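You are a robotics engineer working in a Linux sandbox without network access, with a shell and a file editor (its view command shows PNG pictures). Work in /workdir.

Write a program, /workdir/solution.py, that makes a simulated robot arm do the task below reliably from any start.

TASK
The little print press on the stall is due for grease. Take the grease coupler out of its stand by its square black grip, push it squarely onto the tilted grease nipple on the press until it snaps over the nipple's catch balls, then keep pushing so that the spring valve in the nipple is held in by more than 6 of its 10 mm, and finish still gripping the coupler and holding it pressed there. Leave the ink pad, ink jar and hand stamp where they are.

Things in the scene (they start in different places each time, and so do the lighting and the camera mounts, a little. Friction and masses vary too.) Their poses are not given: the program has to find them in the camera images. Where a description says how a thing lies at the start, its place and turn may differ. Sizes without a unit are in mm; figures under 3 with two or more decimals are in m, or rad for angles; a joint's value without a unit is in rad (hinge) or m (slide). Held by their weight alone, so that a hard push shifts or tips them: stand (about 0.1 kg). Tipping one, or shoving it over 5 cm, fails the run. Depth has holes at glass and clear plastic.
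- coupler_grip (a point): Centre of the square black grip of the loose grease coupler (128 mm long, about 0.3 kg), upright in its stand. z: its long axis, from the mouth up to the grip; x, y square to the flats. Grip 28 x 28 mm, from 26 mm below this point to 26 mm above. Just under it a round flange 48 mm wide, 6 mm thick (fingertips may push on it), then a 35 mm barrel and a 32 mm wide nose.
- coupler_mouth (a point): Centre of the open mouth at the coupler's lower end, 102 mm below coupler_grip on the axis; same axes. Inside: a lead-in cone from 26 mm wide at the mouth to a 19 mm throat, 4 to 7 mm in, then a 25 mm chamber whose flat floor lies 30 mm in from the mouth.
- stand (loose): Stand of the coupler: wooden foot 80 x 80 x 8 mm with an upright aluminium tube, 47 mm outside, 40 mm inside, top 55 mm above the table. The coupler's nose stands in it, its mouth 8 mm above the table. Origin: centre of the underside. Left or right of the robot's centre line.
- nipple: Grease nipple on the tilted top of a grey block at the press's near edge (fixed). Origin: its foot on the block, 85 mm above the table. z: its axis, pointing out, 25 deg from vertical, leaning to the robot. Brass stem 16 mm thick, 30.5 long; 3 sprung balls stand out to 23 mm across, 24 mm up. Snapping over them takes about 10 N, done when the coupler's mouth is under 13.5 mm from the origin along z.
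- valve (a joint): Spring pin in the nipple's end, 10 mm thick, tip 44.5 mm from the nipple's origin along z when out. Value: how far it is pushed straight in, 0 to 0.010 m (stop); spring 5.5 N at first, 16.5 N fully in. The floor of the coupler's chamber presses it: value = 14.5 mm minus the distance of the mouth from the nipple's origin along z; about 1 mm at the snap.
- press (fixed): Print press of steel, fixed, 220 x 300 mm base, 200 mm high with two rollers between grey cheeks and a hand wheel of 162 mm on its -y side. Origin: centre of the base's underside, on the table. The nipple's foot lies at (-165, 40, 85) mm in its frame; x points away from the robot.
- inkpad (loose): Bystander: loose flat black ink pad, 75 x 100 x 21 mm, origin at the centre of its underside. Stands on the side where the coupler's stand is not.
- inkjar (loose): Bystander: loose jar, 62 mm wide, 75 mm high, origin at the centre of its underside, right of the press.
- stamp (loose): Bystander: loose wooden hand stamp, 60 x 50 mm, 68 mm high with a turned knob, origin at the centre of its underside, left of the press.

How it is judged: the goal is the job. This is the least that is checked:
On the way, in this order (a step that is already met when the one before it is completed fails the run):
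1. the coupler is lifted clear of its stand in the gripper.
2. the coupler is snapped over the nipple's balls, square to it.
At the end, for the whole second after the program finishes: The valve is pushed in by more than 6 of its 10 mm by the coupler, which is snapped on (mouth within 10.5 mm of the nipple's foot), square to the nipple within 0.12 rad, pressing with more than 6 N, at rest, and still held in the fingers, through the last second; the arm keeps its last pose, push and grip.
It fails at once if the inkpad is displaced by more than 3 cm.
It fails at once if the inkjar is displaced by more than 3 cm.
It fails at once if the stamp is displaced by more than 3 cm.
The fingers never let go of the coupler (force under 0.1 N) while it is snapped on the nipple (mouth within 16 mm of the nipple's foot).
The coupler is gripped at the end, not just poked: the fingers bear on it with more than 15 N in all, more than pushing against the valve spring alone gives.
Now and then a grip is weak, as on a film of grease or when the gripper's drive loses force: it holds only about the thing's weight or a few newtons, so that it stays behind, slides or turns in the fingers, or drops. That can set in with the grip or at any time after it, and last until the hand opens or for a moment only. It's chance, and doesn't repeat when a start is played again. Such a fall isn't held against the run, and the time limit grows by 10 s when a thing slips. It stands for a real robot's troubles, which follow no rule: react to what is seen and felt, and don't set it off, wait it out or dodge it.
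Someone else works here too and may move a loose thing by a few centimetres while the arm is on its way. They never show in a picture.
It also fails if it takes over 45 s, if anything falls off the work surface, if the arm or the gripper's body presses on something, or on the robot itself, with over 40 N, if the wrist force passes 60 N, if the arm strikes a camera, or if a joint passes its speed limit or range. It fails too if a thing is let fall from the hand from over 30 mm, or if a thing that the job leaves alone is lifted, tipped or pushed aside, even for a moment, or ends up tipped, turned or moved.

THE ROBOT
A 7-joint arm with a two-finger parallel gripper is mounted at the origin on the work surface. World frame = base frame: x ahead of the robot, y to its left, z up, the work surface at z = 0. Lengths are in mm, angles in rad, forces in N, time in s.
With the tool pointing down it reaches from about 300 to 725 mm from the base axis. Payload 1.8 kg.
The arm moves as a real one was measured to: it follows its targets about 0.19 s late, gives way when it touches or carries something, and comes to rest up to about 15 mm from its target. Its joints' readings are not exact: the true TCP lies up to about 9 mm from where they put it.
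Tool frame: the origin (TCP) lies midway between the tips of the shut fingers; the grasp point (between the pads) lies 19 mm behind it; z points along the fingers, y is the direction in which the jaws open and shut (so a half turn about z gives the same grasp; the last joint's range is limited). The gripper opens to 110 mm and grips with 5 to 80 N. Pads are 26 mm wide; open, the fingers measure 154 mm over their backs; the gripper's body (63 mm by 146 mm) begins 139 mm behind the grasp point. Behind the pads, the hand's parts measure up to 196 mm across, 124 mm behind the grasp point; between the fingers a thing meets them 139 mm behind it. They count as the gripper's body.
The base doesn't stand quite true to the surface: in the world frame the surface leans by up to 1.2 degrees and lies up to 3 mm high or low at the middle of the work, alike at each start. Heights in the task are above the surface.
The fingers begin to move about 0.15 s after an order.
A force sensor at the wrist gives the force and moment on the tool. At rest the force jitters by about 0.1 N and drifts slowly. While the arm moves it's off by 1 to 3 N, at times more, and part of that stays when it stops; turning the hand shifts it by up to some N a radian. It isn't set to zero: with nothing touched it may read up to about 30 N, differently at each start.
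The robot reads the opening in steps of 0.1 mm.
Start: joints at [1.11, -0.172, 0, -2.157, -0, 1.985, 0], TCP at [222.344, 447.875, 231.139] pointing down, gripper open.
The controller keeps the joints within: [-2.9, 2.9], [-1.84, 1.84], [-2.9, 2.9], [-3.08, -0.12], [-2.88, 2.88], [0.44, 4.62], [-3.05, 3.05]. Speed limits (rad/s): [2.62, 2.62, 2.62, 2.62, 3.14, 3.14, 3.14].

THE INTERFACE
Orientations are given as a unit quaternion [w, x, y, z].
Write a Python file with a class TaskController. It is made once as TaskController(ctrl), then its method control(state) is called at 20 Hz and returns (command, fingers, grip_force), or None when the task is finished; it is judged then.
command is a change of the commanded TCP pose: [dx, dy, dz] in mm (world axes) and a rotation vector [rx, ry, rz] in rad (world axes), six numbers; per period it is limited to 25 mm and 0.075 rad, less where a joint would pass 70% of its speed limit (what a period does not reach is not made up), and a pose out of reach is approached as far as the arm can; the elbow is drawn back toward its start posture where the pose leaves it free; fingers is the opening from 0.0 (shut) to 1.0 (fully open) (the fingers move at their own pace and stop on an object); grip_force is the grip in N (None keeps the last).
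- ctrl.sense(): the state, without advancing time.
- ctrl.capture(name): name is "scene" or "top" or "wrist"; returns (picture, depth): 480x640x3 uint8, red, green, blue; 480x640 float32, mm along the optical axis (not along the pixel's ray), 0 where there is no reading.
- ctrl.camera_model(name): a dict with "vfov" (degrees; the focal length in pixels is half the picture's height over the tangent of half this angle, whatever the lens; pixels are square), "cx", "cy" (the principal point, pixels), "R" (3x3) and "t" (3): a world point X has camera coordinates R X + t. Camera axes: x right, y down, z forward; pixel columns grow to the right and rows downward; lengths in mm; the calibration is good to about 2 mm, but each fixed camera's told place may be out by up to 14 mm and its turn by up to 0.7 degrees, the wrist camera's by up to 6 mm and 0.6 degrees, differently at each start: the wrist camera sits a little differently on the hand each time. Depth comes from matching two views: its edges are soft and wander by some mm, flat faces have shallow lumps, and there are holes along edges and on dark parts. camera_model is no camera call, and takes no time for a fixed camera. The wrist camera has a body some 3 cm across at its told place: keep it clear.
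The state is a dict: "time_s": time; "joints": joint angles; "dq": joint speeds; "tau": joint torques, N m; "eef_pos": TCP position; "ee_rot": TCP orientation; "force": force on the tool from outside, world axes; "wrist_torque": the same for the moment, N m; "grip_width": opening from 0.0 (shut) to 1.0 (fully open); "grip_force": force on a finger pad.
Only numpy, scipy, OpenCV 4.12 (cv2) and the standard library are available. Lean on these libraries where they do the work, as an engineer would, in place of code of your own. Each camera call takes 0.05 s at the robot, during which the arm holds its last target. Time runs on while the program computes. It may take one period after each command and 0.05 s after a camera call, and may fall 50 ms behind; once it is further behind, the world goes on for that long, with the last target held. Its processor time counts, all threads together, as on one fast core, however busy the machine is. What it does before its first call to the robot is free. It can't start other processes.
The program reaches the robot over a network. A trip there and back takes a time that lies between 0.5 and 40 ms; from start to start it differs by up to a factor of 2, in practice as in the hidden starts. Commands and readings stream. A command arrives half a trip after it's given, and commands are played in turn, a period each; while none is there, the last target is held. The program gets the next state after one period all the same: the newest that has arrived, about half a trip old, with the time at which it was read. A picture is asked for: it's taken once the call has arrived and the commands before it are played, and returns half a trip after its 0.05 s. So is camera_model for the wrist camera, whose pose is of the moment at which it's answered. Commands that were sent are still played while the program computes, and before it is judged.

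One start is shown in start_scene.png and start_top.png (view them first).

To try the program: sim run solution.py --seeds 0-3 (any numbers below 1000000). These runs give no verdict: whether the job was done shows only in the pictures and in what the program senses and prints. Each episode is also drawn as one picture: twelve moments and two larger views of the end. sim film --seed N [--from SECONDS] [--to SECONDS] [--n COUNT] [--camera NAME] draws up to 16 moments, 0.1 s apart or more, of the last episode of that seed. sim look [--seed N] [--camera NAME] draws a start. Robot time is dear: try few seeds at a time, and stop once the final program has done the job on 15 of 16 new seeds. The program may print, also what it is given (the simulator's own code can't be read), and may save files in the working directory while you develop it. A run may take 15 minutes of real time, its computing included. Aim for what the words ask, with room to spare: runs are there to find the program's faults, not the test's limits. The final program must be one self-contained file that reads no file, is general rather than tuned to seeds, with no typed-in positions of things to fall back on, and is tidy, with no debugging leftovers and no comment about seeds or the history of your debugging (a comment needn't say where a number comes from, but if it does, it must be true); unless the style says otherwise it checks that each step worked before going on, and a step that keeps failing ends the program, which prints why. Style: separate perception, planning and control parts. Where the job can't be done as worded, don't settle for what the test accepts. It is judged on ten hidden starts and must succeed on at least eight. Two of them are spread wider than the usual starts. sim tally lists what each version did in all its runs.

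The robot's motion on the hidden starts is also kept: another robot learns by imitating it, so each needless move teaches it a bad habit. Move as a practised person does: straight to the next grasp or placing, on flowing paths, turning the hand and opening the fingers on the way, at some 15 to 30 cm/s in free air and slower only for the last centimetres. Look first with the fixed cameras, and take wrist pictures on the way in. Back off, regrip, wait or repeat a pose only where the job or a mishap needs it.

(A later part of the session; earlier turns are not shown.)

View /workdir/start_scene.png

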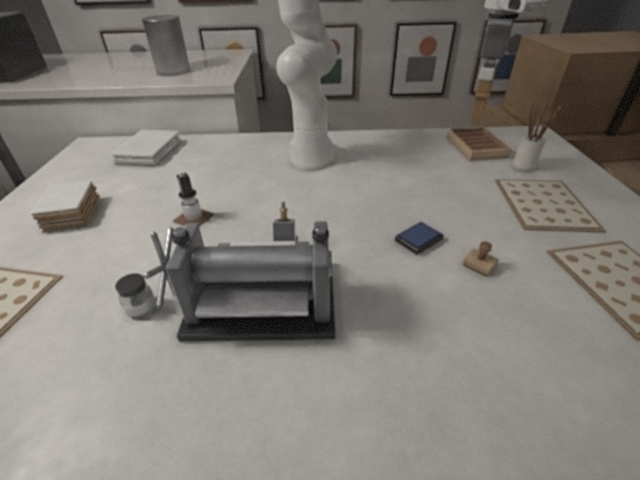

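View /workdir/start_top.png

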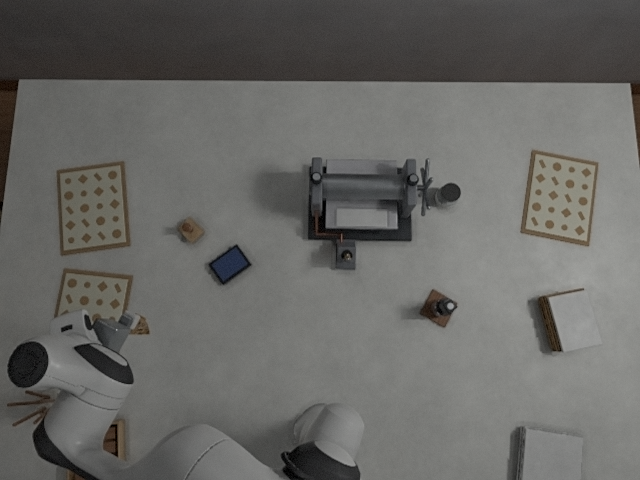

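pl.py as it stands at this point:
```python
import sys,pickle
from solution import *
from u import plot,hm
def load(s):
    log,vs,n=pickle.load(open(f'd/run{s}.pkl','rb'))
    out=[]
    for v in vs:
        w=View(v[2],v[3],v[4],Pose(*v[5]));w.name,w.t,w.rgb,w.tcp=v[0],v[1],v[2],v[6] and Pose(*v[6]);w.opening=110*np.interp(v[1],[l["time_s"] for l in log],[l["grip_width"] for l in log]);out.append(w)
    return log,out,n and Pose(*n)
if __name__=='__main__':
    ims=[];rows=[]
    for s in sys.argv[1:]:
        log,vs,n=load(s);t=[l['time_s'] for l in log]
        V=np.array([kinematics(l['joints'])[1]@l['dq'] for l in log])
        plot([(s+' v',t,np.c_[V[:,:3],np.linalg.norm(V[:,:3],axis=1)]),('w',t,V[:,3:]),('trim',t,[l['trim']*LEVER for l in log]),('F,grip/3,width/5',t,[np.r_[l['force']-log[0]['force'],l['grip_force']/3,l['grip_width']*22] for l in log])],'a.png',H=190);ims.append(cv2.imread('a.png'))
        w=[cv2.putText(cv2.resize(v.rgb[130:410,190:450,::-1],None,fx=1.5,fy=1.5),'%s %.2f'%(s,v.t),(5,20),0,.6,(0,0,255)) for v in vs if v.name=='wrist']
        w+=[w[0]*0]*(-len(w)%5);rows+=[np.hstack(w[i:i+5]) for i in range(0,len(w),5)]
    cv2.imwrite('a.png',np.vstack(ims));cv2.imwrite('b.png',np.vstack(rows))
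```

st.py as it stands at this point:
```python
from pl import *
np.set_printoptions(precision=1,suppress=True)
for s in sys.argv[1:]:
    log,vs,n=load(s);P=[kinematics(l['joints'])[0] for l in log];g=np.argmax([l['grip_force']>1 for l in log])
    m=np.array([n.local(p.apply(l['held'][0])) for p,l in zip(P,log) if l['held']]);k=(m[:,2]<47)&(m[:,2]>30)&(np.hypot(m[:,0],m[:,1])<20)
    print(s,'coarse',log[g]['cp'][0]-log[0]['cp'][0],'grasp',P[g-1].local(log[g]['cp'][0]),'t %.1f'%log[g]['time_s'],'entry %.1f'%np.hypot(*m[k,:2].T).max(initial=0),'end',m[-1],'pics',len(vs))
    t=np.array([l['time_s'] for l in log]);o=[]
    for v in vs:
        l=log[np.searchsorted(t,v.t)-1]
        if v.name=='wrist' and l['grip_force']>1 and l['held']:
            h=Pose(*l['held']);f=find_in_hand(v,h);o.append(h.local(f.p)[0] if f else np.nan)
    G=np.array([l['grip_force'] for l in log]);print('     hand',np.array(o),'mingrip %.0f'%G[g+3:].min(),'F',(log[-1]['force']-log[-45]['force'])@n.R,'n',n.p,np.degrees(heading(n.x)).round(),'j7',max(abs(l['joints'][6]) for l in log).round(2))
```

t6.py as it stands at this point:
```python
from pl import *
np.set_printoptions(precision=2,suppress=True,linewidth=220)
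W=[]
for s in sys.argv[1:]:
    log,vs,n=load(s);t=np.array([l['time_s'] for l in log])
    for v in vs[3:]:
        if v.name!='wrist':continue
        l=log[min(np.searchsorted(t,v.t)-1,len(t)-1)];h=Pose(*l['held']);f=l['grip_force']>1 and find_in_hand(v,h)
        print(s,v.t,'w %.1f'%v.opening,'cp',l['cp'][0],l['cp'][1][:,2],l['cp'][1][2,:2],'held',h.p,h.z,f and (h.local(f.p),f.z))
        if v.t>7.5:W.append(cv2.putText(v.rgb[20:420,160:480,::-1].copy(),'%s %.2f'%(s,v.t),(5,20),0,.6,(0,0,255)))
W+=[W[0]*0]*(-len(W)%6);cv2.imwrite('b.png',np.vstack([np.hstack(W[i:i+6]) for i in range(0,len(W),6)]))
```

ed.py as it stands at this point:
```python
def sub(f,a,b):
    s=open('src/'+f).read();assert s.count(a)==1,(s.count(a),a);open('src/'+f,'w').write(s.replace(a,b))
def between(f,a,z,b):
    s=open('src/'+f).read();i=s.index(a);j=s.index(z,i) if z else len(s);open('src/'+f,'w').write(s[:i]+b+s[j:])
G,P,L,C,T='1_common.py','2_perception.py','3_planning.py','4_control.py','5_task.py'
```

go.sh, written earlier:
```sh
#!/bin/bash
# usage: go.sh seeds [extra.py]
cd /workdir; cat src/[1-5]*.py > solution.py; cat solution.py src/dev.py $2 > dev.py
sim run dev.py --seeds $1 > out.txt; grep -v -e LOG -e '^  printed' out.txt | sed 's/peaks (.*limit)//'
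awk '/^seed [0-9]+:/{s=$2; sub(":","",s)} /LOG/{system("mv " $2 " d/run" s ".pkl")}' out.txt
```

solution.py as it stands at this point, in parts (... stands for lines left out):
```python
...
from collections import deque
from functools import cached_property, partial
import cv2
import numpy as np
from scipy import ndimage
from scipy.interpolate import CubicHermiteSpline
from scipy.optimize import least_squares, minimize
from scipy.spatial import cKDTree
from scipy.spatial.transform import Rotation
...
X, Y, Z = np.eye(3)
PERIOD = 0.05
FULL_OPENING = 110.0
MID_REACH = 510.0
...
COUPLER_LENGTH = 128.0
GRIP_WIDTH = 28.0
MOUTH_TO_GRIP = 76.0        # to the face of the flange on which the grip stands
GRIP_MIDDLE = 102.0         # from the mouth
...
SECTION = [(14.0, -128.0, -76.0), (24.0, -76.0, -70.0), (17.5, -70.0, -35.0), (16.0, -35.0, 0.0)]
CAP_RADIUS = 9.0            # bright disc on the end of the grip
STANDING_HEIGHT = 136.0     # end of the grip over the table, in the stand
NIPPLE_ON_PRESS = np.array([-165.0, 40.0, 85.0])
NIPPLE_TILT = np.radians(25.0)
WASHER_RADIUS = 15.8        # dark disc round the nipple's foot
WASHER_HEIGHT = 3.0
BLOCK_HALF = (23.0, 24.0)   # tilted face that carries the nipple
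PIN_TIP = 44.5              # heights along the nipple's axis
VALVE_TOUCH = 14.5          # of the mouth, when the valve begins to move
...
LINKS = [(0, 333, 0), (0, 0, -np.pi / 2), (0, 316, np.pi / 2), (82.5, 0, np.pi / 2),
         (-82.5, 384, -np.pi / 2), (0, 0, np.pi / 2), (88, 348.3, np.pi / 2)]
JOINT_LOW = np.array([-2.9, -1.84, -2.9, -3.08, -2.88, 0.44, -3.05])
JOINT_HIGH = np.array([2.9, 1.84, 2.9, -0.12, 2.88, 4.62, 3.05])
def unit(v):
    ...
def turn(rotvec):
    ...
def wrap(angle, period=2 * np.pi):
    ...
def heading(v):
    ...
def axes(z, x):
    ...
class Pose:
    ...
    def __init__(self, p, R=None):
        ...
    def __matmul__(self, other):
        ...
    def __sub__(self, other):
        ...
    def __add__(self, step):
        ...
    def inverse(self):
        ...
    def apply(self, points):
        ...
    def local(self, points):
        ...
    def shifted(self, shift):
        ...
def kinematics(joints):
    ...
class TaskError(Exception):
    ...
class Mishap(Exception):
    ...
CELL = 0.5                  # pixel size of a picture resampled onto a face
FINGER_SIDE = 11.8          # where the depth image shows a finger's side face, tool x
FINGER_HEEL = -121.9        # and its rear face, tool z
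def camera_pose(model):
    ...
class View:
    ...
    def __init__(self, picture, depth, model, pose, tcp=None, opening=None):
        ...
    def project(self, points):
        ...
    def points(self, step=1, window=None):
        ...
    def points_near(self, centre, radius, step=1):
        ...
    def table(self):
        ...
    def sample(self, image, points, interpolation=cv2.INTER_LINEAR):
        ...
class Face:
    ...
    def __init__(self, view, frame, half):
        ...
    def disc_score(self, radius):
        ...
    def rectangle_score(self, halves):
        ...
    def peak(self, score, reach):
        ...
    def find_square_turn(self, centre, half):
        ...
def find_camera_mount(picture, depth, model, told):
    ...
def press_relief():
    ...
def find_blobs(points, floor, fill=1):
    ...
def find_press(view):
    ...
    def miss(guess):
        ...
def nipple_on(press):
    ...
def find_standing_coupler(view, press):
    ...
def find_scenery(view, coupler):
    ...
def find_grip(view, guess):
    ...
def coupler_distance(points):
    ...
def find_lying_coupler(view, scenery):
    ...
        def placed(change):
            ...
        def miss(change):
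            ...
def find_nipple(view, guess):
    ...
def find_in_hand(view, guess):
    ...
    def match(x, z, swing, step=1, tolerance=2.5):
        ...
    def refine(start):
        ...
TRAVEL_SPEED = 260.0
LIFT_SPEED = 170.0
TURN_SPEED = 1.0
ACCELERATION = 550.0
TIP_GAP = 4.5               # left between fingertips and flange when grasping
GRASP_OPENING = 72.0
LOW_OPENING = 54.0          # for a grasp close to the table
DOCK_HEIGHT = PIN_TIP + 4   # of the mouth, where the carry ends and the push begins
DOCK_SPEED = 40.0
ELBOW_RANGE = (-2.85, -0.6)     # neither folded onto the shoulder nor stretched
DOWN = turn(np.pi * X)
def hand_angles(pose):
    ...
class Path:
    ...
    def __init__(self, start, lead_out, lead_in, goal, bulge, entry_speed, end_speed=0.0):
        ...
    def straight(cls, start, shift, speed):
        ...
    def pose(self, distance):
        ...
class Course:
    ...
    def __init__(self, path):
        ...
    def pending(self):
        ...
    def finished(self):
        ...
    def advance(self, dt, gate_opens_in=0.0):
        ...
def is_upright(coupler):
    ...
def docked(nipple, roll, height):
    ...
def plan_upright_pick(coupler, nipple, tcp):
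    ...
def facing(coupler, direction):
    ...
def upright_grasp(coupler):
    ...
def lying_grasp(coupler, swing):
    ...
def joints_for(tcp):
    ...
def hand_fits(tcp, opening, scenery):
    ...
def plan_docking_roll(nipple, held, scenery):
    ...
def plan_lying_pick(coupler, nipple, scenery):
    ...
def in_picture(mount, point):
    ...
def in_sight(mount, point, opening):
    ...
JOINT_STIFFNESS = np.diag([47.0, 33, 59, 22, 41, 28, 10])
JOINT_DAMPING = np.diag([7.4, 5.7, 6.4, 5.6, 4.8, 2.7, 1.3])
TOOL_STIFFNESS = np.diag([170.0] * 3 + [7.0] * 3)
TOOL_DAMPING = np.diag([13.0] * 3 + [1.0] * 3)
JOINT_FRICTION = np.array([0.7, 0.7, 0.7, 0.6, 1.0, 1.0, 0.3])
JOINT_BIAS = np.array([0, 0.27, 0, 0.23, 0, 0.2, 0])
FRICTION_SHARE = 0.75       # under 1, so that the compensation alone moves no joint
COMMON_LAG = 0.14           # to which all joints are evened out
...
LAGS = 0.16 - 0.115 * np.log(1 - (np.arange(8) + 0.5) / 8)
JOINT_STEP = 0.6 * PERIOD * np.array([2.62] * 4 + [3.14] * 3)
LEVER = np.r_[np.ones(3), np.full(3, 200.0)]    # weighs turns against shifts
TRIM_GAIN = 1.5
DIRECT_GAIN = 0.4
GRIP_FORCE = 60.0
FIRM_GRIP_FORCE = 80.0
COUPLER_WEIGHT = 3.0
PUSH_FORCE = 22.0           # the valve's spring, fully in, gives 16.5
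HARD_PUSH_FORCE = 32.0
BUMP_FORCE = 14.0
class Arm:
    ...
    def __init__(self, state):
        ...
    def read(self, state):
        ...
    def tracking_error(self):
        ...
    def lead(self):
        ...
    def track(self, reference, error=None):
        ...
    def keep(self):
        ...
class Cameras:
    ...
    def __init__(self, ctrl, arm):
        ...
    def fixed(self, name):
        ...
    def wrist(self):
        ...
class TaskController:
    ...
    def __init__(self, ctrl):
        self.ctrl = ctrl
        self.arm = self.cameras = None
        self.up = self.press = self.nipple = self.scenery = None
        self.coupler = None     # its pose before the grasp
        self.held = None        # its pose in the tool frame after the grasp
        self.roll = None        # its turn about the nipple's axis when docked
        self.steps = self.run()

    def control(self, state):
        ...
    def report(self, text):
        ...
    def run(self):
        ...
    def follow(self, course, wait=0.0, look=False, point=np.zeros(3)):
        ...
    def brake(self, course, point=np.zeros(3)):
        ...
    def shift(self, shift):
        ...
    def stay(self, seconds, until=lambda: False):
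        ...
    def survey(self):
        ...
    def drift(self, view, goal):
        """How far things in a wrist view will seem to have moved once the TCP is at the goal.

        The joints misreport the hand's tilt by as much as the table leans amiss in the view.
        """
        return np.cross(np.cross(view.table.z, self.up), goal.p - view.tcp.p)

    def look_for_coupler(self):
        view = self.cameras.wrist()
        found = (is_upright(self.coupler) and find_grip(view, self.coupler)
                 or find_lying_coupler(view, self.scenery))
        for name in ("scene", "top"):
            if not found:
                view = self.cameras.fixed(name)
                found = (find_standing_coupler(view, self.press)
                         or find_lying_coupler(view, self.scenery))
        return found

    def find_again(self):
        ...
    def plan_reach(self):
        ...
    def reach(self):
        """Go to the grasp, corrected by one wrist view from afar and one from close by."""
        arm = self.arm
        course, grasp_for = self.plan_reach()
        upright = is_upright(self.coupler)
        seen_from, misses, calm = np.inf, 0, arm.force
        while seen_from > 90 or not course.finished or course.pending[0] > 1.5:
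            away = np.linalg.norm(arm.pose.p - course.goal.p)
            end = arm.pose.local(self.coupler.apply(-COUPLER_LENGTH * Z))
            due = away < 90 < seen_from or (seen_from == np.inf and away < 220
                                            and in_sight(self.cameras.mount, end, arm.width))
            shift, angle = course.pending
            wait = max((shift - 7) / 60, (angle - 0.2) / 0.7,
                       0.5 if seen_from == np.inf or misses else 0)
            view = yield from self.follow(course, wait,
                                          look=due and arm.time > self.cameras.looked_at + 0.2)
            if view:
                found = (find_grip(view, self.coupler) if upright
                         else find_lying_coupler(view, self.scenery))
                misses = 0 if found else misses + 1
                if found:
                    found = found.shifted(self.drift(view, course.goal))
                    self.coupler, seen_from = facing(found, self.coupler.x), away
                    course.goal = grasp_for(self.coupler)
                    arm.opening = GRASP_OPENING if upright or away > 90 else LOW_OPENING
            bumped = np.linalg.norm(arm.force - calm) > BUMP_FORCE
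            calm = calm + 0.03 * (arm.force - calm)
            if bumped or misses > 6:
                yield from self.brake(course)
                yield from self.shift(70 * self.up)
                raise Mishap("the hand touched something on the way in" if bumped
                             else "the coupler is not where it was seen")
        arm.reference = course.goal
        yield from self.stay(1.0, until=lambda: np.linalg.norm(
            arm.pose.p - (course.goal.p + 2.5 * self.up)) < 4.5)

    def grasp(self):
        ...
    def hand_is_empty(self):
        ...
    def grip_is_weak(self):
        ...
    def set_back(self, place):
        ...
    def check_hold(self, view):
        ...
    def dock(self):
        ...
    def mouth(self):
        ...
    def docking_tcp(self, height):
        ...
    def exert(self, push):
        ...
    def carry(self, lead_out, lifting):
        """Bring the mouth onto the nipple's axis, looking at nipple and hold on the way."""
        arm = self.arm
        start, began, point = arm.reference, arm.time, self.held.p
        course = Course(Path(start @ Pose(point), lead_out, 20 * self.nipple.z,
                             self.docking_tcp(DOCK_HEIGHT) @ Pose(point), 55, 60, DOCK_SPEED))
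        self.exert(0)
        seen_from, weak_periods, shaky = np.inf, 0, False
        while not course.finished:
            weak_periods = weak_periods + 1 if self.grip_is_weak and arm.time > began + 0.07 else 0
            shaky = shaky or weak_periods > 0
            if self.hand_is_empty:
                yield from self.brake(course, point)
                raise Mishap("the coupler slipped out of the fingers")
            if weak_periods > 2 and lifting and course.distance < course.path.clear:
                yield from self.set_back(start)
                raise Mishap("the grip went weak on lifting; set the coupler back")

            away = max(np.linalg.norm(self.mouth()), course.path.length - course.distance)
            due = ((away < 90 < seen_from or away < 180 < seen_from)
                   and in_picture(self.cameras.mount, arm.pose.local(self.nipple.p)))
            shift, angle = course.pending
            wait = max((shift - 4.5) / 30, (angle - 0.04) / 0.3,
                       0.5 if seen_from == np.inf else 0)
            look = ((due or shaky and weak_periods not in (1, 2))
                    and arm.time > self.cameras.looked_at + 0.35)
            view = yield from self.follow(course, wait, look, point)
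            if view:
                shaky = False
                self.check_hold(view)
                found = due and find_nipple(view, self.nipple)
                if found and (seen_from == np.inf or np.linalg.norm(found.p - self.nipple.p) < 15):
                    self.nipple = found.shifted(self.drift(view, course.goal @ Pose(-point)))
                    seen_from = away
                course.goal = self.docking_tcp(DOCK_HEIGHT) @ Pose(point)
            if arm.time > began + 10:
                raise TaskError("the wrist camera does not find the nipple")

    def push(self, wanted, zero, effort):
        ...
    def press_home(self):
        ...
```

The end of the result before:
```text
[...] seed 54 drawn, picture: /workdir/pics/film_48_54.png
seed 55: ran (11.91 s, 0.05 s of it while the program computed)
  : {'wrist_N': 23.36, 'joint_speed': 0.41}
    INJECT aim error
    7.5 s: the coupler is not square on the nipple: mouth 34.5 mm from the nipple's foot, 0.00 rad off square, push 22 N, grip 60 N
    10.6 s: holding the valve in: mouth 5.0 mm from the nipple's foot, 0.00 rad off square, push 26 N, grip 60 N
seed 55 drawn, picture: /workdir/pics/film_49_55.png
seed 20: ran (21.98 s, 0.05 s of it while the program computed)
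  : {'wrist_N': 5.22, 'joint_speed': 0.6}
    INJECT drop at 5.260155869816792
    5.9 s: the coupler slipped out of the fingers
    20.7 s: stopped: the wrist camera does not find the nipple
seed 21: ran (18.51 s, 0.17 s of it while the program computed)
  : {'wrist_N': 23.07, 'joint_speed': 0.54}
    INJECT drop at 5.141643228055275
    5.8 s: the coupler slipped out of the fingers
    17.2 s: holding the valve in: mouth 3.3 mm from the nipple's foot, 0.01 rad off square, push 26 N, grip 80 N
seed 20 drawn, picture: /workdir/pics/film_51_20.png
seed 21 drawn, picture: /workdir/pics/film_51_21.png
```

```bash
cd /workdir; python3 pl.py 50 52; python3 st.py 50 51 54; python3 t6.py 20 | tail -4
```

View /workdir/a.png

```text
50 coarse [ 39.7 -34.1   2.2] grasp [ 0.8  2.1 79.8] t 6.3 entry 1.7 end [ 2.7 -2.   4.8] pics 11
     hand [0.1 0.9 1.1 0.5 1.  4.9] mingrip 6 F [-2.6  0.3 26. ] n [496.  -40.2  88.2] 17.0 j7 2.5
51 coarse [ 37.2 -43.9   4.8] grasp [-0.4 -1.8 79.6] t 3.5 entry 3.8 end [-0.8 -1.5  4.7] pics 10
     hand [-0.1 -0.4 -0.6  0.2  0.3 -0.  -4.2] mingrip 6 F [-4.1  0.3 27. ] n [635.2  -8.8  90.4] -10.0 j7 2.0
54 coarse [ 1.7 13.9  7.5] grasp [-1.  -2.4 79.7] t 3.2 entry 3.1 end [-0.5  1.5  4.8] pics 7
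     hand [-2.7 -3.8 -3.8 -1.8] mingrip 1 F [-5.   0.8 26.1] n [556.1  57.1  90.8] 4.0 j7 1.73
20 6.525 w 109.3 cp [401.77 155.41  13.96] [-0.   -0.01 -1.  ] [0.   0.01] held [-0.58  0.   82.89] [-0.  0.  1.] False
20 6.9083 w 109.9 cp [470.66 -57.22  21.65] [ 0.91  0.38 -0.13] [ 0.99 -0.01] held [-0.58  0.   82.89] [-0.  0.  1.] False
20 7.6833 w 109.9 cp [466.72 -55.61  22.94] [ 0.91  0.39 -0.13] [0.99 0.04] held [-0.58  0.   82.89] [-0.  0.  1.] False
20 9.4583 w 72.0 cp [467.03 -57.91  19.47] [ 0.92  0.37 -0.14] [0.99 0.03] held [-0.58  0.   82.89] [-0.  0.  1.] False
```

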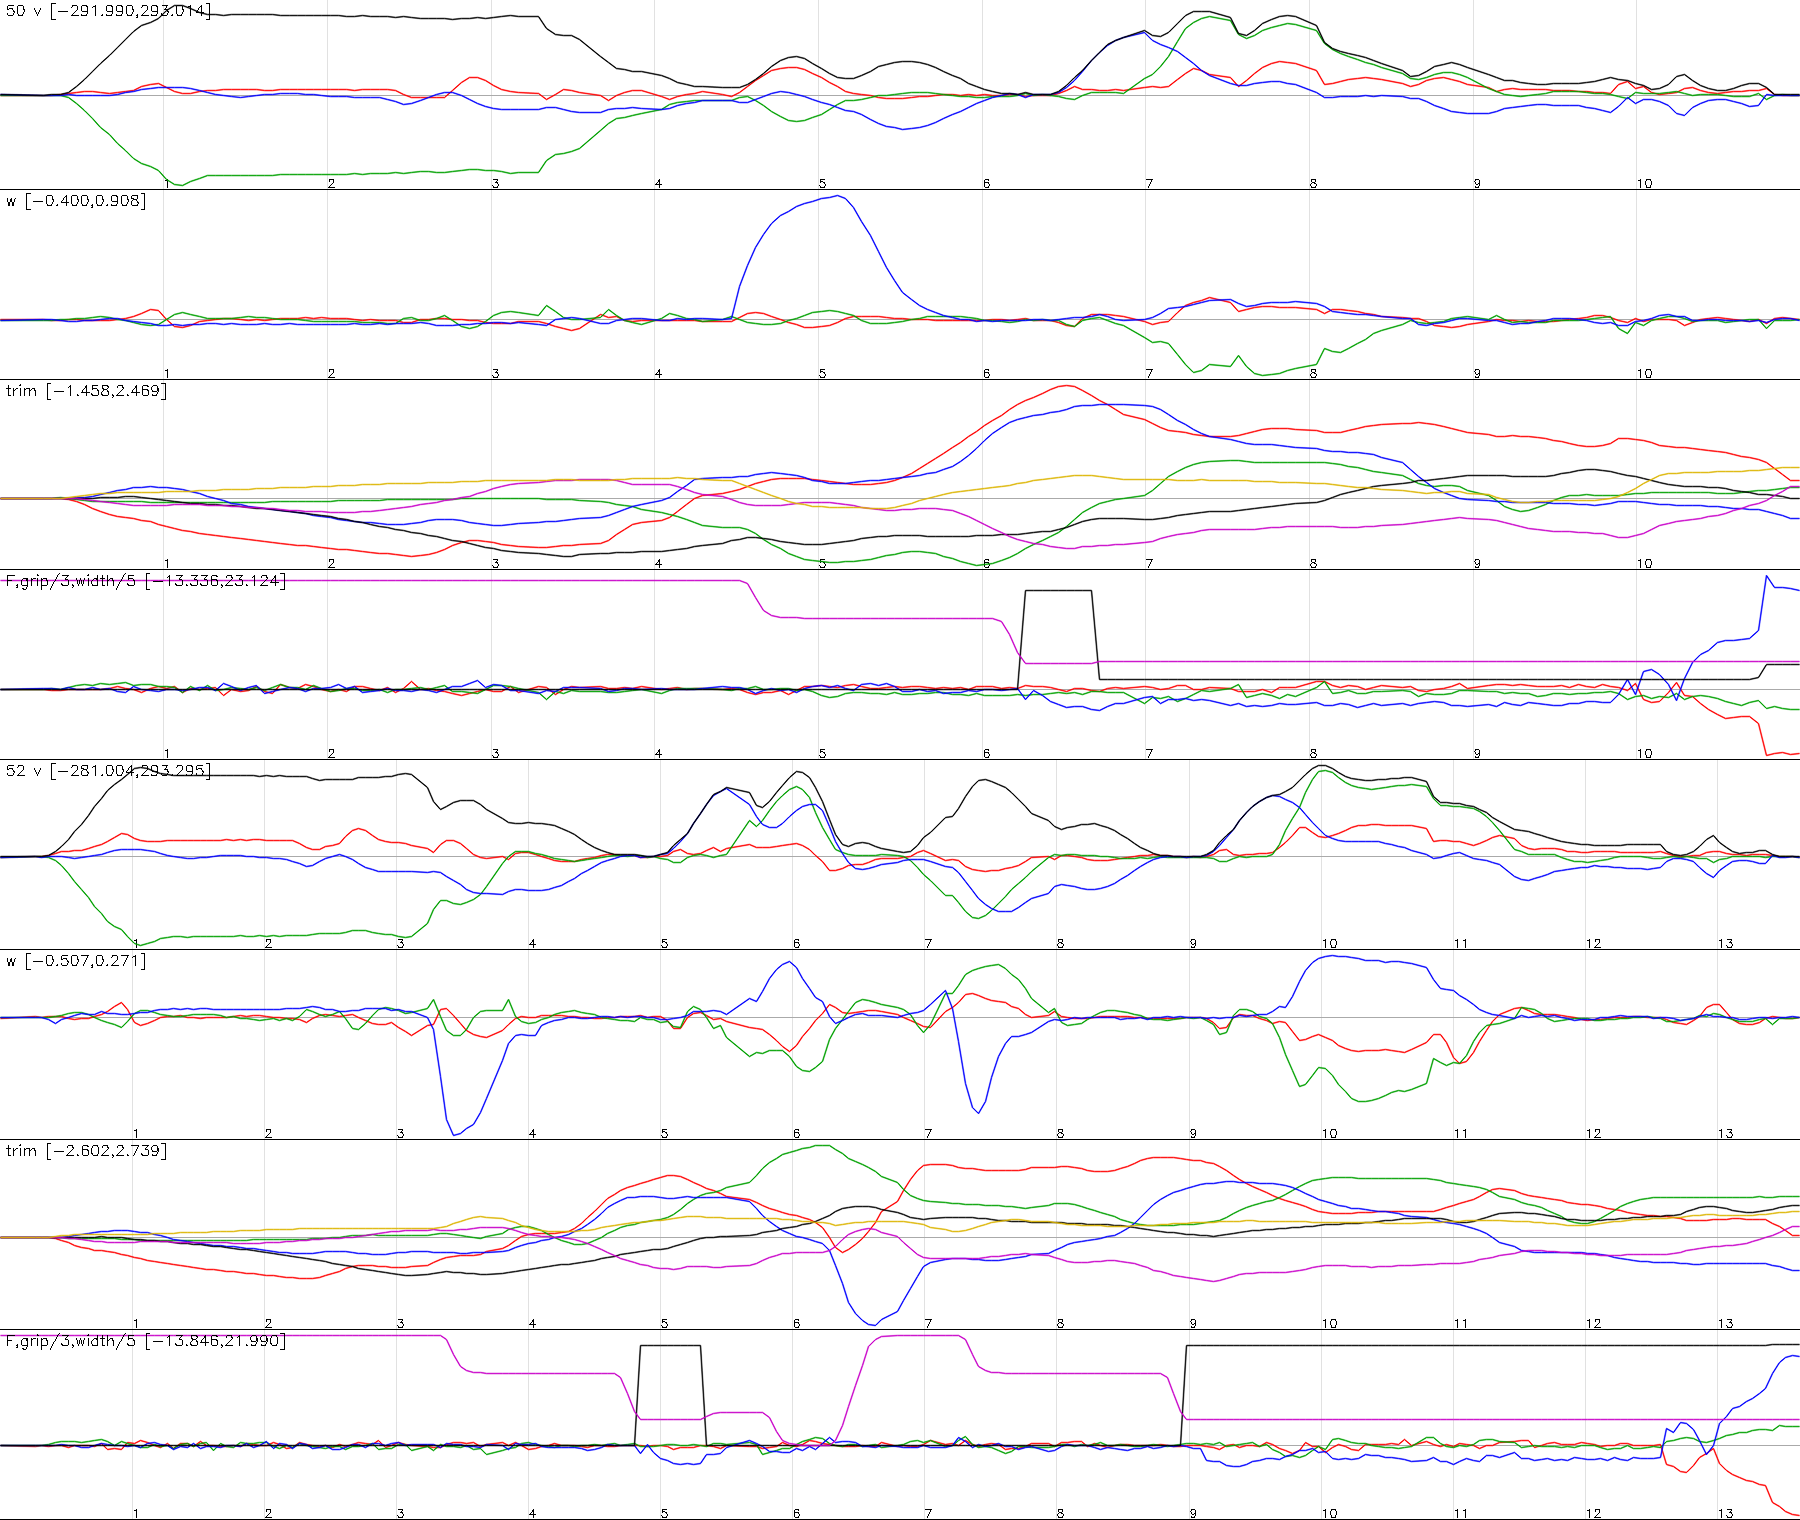

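```bash
cd /workdir; python3 - <<'E'
from ed import *
sub(T,"        self.coupler = None ","        self.nipple_seen = False    # by the wrist camera\n        self.coupler = None     ")
sub(T,"self.held = None ","self.held = None     ");sub(T,"self.roll = None ","self.roll = None     ")
sub(T,"    def look_for_coupler(self):\n        view = self.cameras.wrist()\n",'''    def refine_nipple(self, view, goal):
        """Take the nipple's pose from a wrist view, for a move to the goal; False if not seen."""
        found = (in_picture(self.cameras.mount, view.tcp.local(self.nipple.p))
                 and find_nipple(view, self.nipple))
        if not found or self.nipple_seen and np.linalg.norm(found.p - self.nipple.p) > 16:
            return False
        self.nipple, self.nipple_seen = found.shifted(self.drift(view, goal)), True
        return True

    def look_for_coupler(self):
        view = self.cameras.wrist()
        self.refine_nipple(view, view.tcp)
''')
between(T,"                found = due and find_nipple","                    seen_from = away\n","                if due and self.refine_nipple(view, self.docking_tcp(DOCK_HEIGHT)):\n")
sub(T,"(angle - 0.04) / 0.3,\n                       0.5 if seen_from == np.inf else 0)","(angle - 0.04) / 0.3, 0 if self.nipple_seen else 0.5)")
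sub(T,"shaky and weak_periods not in (1, 2))","shaky and (weak_periods == 0 or away < 90))")
sub(T,"            if arm.time > began + 10:\n","            if not self.nipple_seen and arm.time > began + 10:\n")
sub(T,"misses = 0 if found else misses + 1","misses = 0 if found else misses + (away < 110)")
sub(T,"        arm.reference = course.goal\n        yield from self.stay(1.0, until=lambda: np.linalg.norm(\n            arm.pose.p - (course.goal.p + 2.5 * self.up)) < 4.5)","        arm.reference = course.goal\n        rather_high = course.goal.p + 1.5 * self.up\n        yield from self.stay(1.0, until=lambda: np.linalg.norm(arm.pose.p - rather_high) < 4.5)")
E
sed -i 's/+ 0.35/+ 0.08/' src/f_weak.py;  (./go.sh 56-57 src/f_weak.py; ./go.sh 20 src/drop.py) | grep -v ' run$'; cat src/5*
```

```text
seed 56: ran (12.97 s)
  : {'wrist_N': 23.43, 'joint_speed': 0.25}
    INJECT moved
    INJECT weak until opened
    6.0 s: the grip went weak on lifting; set the coupler back
    11.7 s: holding the valve in: mouth 4.6 mm from the nipple's foot, 0.00 rad off square, push 25 N, grip 60 N
seed 57: ran (11.47 s)
  : {'wrist_N': 24.47, 'joint_speed': 0.28}
    INJECT moved
    INJECT weak until opened
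    4.3 s: the grip went weak on lifting; set the coupler back
    10.2 s: holding the valve in: mouth 5.6 mm from the nipple's foot, 0.01 rad off square, push 27 N, grip 60 N
seed 56 drawn, picture: /workdir/pics/film_53_56.png
seed 57 drawn, picture: /workdir/pics/film_53_57.png
seed 20: ran (19.22 s)
  : {'wrist_N': 22.54, 'joint_speed': 0.59}
    INJECT drop at 5.260155869816792
    5.9 s: the coupler slipped out of the fingers
    14.7 s: the coupler is not square on the nipple: mouth 33.9 mm from the nipple's foot, 0.02 rad off square, push 22 N, grip 79 N
    17.9 s: holding the valve in: mouth 4.4 mm from the nipple's foot, 0.02 rad off square, push 24 N, grip 80 N
seed 20 drawn, picture: /workdir/pics/film_54_20.png
class TaskController:
    """The steps of the job; each is a generator that yields one command a period."""

    def __init__(self, ctrl):
        self.ctrl = ctrl
        self.arm = self.cameras = None
        self.up = self.press = self.nipple = self.scenery = None
        self.nipple_seen = False    # by the wrist camera
        self.coupler = None         # its pose before the grasp
        self.held = None            # its pose in the tool frame after the grasp
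        self.roll = None            # its turn about the nipple's axis when docked
        self.steps = self.run()

    def control(self, state):
        if self.arm is None:
            self.arm = Arm(state)
        self.arm.read(state)
        try:
            return next(self.steps, None)
        except TaskError as error:
            self.report(f"stopped: {error}")
            return None

    def report(self, text):
        print(f"{self.arm.time:.1f} s: {text}")

    def run(self):
        self.survey()
        for attempt in range(4):
            try:
                if attempt:
                    yield from self.find_again()
                yield from self.reach()
                yield from self.grasp()
                yield from self.dock()
                return
            except Mishap as mishap:
                self.report(mishap)
        raise TaskError("no lasting hold on the coupler in four tries")

    # ---- moving ----

    def follow(self, course, wait=0.0, look=False, point=np.zeros(3)):
        """One period along the course of a point of the tool; with look, returns a wrist view.

        No command is played while a picture is taken, so the steps around it are longer.
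        """
        beside_picture = look or self.arm.time < self.cameras.looked_at + PERIOD / 2
        yield self.arm.track(course.advance(PERIOD * (1.7 if beside_picture else 1), wait)
                             @ Pose(-point))
        return self.cameras.wrist() if look else None

    def brake(self, course, point=np.zeros(3)):
        while course.speed > 0:
            yield from self.follow(course, wait=np.inf, point=point)

    def shift(self, shift):
        course = Course(Path.straight(self.arm.reference, shift, LIFT_SPEED))
        while not course.finished:
            yield from self.follow(course)

    def stay(self, seconds, until=lambda: False):
        end = self.arm.time + seconds
        while self.arm.time < end and not until():
            yield self.arm.track(self.arm.reference)

    # ---- finding ----

    def survey(self):
        self.cameras = Cameras(self.ctrl, self.arm)
        for name in ("top", "scene", "top"):
            view = self.cameras.fixed(name)
            self.press = self.press or find_press(view)
            self.coupler = self.press and find_standing_coupler(view, self.press)
            if self.coupler:
                break
        else:
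            raise TaskError(f"the {'coupler' if self.press else 'press'} is not to be seen")
        self.up = view.table.z
        self.nipple = nipple_on(self.press)
        self.scenery = find_scenery(view, self.coupler)
        self.arm.read(self.ctrl.sense())

    def drift(self, view, goal):
        """How far things in a wrist view will seem to have moved once the TCP is at the goal.

        The joints misreport the hand's tilt by as much as the table leans amiss in the view.
        """
        return np.cross(np.cross(view.table.z, self.up), goal.p - view.tcp.p)

    def refine_nipple(self, view, goal):
        """Take the nipple's pose from a wrist view, for a move to the goal; False if not seen."""
        found = (in_picture(self.cameras.mount, view.tcp.local(self.nipple.p))
                 and find_nipple(view, self.nipple))
        if not found or self.nipple_seen and np.linalg.norm(found.p - self.nipple.p) > 16:
            return False
        self.nipple, self.nipple_seen = found.shifted(self.drift(view, goal)), True
        return True

    def look_for_coupler(self):
        view = self.cameras.wrist()
        self.refine_nipple(view, view.tcp)
        found = (is_upright(self.coupler) and find_grip(view, self.coupler)
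                 or find_lying_coupler(view, self.scenery))
        for name in ("scene", "top"):
            if not found:
                view = self.cameras.fixed(name)
                found = (find_standing_coupler(view, self.press)
                         or find_lying_coupler(view, self.scenery))
        return found

    def find_again(self):
        """Open the hand and find the coupler, once it has stopped rolling."""
        arm = self.arm
        arm.effort = np.zeros(6)
        arm.opening = GRASP_OPENING if arm.squeeze > 1 else FULL_OPENING
        yield from self.stay(1.0, until=lambda: arm.width > arm.opening - 3)
        last, deadline = None, arm.time + 12
        while arm.time < deadline:
            found = self.look_for_coupler()
            if found and (is_upright(found) or last and np.linalg.norm(found.p - last.p) < 5):
                self.coupler = found
                return
            last = found
            yield from self.stay(0.3)
        raise TaskError("the coupler is not to be seen at rest on the table")

    # ---- picking up ----

    def plan_reach(self):
        """The course to the grasp, and the function that gives the grasp for a coupler pose."""
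        start, up = self.arm.reference, self.up
        if is_upright(self.coupler):
            turned, self.roll = plan_upright_pick(self.coupler, self.nipple, start)
            way = upright_grasp(turned).p - start.p
            if np.linalg.norm(np.cross(way, up)) < 15 and start.z @ up < -0.99:
                self.coupler = Pose(turned.p, axes(turned.z, start.x))
                return Course(Path.straight(start, way, 100)), upright_grasp
            self.coupler, grasp_for = turned, upright_grasp
        else:
            swing, self.roll = plan_lying_pick(self.coupler, self.nipple, self.scenery)
            grasp_for = partial(lying_grasp, swing=swing)
        rise = max(STANDING_HEIGHT + 40 - start.p[2], 0) * up
        return Course(Path(start, rise, 66 * up, grasp_for(self.coupler), 100, 110)), grasp_for

    def reach(self):
        """Go to the grasp, corrected by one wrist view from afar and one from close by."""
        arm = self.arm
        course, grasp_for = self.plan_reach()
        upright = is_upright(self.coupler)
        seen_from, misses, calm = np.inf, 0, arm.force
        while seen_from > 90 or not course.finished or course.pending[0] > 1.5:
            away = np.linalg.norm(arm.pose.p - course.goal.p)
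            end = arm.pose.local(self.coupler.apply(-COUPLER_LENGTH * Z))
            due = away < 90 < seen_from or (seen_from == np.inf and away < 220
                                            and in_sight(self.cameras.mount, end, arm.width))
            shift, angle = course.pending
            wait = max((shift - 7) / 60, (angle - 0.2) / 0.7,
                       0.5 if seen_from == np.inf or misses else 0)
            view = yield from self.follow(course, wait,
                                          look=due and arm.time > self.cameras.looked_at + 0.2)
            if view:
                found = (find_grip(view, self.coupler) if upright
                         else find_lying_coupler(view, self.scenery))
                misses = 0 if found else misses + (away < 110)
                if found:
                    found = found.shifted(self.drift(view, course.goal))
                    self.coupler, seen_from = facing(found, self.coupler.x), away
                    course.goal = grasp_for(self.coupler)
                    arm.opening = GRASP_OPENING if upright or away > 90 else LOW_OPENING
            bumped = np.linalg.norm(arm.force - calm) > BUMP_FORCE
            calm = calm + 0.03 * (arm.force - calm)
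            if bumped or misses > 6:
                yield from self.brake(course)
                yield from self.shift(70 * self.up)
                raise Mishap("the hand touched something on the way in" if bumped
                             else "the coupler is not where it was seen")
        arm.reference = course.goal
        rather_high = course.goal.p + 1.5 * self.up
        yield from self.stay(1.0, until=lambda: np.linalg.norm(arm.pose.p - rather_high) < 4.5)

    def grasp(self):
        arm = self.arm
        arm.opening = 0.0
        arm.grip_force = GRIP_FORCE if is_upright(self.coupler) else FIRM_GRIP_FORCE
        yield from self.stay(1.0, until=lambda: arm.squeeze > 10)
        if not GRIP_WIDTH - 6 < arm.width < GRIP_WIDTH * np.sqrt(2) + 1:
            raise Mishap(f"the fingers stopped at {arm.width:.0f} mm, not on the grip")
        held = arm.pose.inverse() @ self.coupler
        self.held = Pose(held.p * [1, 0, 1], turn(np.arctan2(held.z[0], held.z[2]) * Y))

    @property
    def hand_is_empty(self):
        return self.arm.width < GRIP_WIDTH - 10

    @property
    def grip_is_weak(self):
        return self.arm.squeeze < 0.8 * self.arm.grip_force

    def set_back(self, place):
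        """Lower the coupler to where it was taken from."""
        arm = self.arm
        calm = arm.force
        course = Course(Path.straight(arm.reference, place.p - arm.reference.p, 60))
        course.goal = place
        while not course.finished:
            if self.hand_is_empty or np.linalg.norm(arm.force - calm) > BUMP_FORCE:
                arm.reference = arm.pose
                return
            yield from self.follow(course)
        yield from self.stay(0.25)

    def check_hold(self, view):
        """Take up any sliding or swinging of the coupler in the fingers that the view shows."""
        seen = find_in_hand(view, self.held)
        if seen:
            across, _, along = self.held.local(seen.p)
            self.held = seen if abs(across) > 5 else self.held @ Pose(along * Z)
            if np.hypot(across, along) > 5:
                self.report(f"the coupler has moved {np.hypot(across, along):.0f} mm in the hand")

    # ---- docking ----

    def dock(self):
        for attempt in range(3):
            if attempt:
                yield from self.carry(max(95 - self.mouth()[2], 10) * self.nipple.z, lifting=False)
            else:
                yield from self.carry(62 * self.up, lifting=True)
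            fault = yield from self.press_home()
            if not fault:
                return
            self.report(fault)
        raise TaskError("the coupler did not go home in three tries")

    def mouth(self):
        """Where the coupler's mouth is, in the nipple's frame."""
        return self.nipple.local(self.arm.pose.apply(self.held.p))

    def docking_tcp(self, height):
        return docked(self.nipple, self.roll, height) @ self.held.inverse()

    def exert(self, push):
        """Have the arm bear the coupler and push its mouth along the nipple's axis."""
        force = -push * self.nipple.z
        self.arm.effort = np.r_[force + COUPLER_WEIGHT * Z,
                                np.cross(self.arm.pose.R @ self.held.p / 1000, force)]

    def carry(self, lead_out, lifting):
        """Bring the mouth onto the nipple's axis, looking at nipple and hold on the way."""
        arm = self.arm
        start, began, point = arm.reference, arm.time, self.held.p
        course = Course(Path(start @ Pose(point), lead_out, 20 * self.nipple.z,
                             self.docking_tcp(DOCK_HEIGHT) @ Pose(point), 55, 60, DOCK_SPEED))
        self.exert(0)
        seen_from, weak_periods, shaky = np.inf, 0, False
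        while not course.finished:
            weak_periods = weak_periods + 1 if self.grip_is_weak and arm.time > began + 0.07 else 0
            shaky = shaky or weak_periods > 0
            if self.hand_is_empty:
                yield from self.brake(course, point)
                raise Mishap("the coupler slipped out of the fingers")
            if weak_periods > 2 and lifting and course.distance < course.path.clear:
                yield from self.set_back(start)
                raise Mishap("the grip went weak on lifting; set the coupler back")

            away = max(np.linalg.norm(self.mouth()), course.path.length - course.distance)
            due = ((away < 90 < seen_from or away < 180 < seen_from)
                   and in_picture(self.cameras.mount, arm.pose.local(self.nipple.p)))
            shift, angle = course.pending
            wait = max((shift - 4.5) / 30, (angle - 0.04) / 0.3, 0 if self.nipple_seen else 0.5)
            look = ((due or shaky and (weak_periods == 0 or away < 90))
                    and arm.time > self.cameras.looked_at + 0.35)
            view = yield from self.follow(course, wait, look, point)
            if view:
                shaky = False
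                self.check_hold(view)
                if due and self.refine_nipple(view, self.docking_tcp(DOCK_HEIGHT)):
                    seen_from = away
                course.goal = self.docking_tcp(DOCK_HEIGHT) @ Pose(point)
            if not self.nipple_seen and arm.time > began + 10:
                raise TaskError("the wrist camera does not find the nipple")

    def push(self, wanted, zero, effort):
        """Advance along the axis, giving way sideways, until at rest against the wanted force.

        Returns the effort that this takes and the mouth's travel since it met resistance.
        """
        arm, nipple = self.arm, self.nipple
        height = nipple.local(arm.reference.apply(self.held.p))[2]
        heights, forces = deque(maxlen=5), deque(maxlen=3)
        first_touch, deadline = None, arm.time + 6
        while arm.time < deadline:
            if self.hand_is_empty:
                arm.effort, arm.reference = np.zeros(6), arm.pose
                yield from self.shift(70 * nipple.z)
                raise Mishap("the coupler slipped out of the fingers at the nipple")
            mouth = self.mouth()
            force = (arm.force - zero) @ nipple.R
            heights.append(mouth[2])
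            forces.append(force[2])
            if first_touch is None and force[2] > 5:
                first_touch = mouth[2]
            if (np.mean(forces) > wanted - 1.5 and np.ptp(heights) < 0.3) or mouth[2] < -50:
                break
            pace = 1.0
            if mouth[2] > PIN_TIP:
                pace = np.clip((5.5 - np.linalg.norm(mouth[:2])) / 2, 0.15, 1)
            height = max(height - pace * DOCK_SPEED * PERIOD, min(height, mouth[2] - 12))
            if force[2] > 3 or effort > 3 or height < mouth[2] - 11.5:
                effort += PERIOD * np.clip(1.5 * (wanted - force[2]), -10, 11)
                effort = min(effort, wanted + 8)
            self.exert(effort)
            side = force * [1, 1, 0]
            give = 0.8 * max(np.linalg.norm(side) - 2, 0) * unit(side)
            error = arm.tracking_error()
            aim = 1.0 if first_touch is None or mouth[2] > PIN_TIP - 6 else 0.3
            error[:3] = nipple.R @ ((error[:3] @ nipple.R) * [aim, aim, 0] + give)
            yield arm.track(self.docking_tcp(height), error)
        return effort, 0.0 if first_touch is None else first_touch - self.mouth()[2]

    def press_home(self):
        """Snap the coupler on and push the valve in. Returns what is wrong, or None if done."""
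        arm = self.arm
        zero = np.median(arm.forces, axis=0)
        effort = travel = 0.0
        for wanted in (PUSH_FORCE, HARD_PUSH_FORCE):
            effort, gained = yield from self.push(wanted, zero, effort)
            travel += gained
            self.check_hold(self.cameras.wrist())
            x, y, height = self.mouth()
            force = (arm.force - zero) @ self.nipple.z
            skew = np.linalg.norm(np.cross(arm.pose.R @ self.held.z, self.nipple.z))
            reading = (f"mouth {height:.1f} mm from the nipple's foot, {skew:.2f} rad off square, "
                       f"push {force:.0f} N, grip {arm.squeeze:.0f} N")
            if np.hypot(x, y) > 14 or height > 27 or skew > 0.1:
                return f"the coupler is not square on the nipple: {reading}"
            if VALVE_TOUCH - height > 6.5 and travel > 8 and force > 17 and arm.squeeze > 8:
                self.report(f"holding the valve in: {reading}")
                return None
        return f"the valve is not in: {reading}"
```

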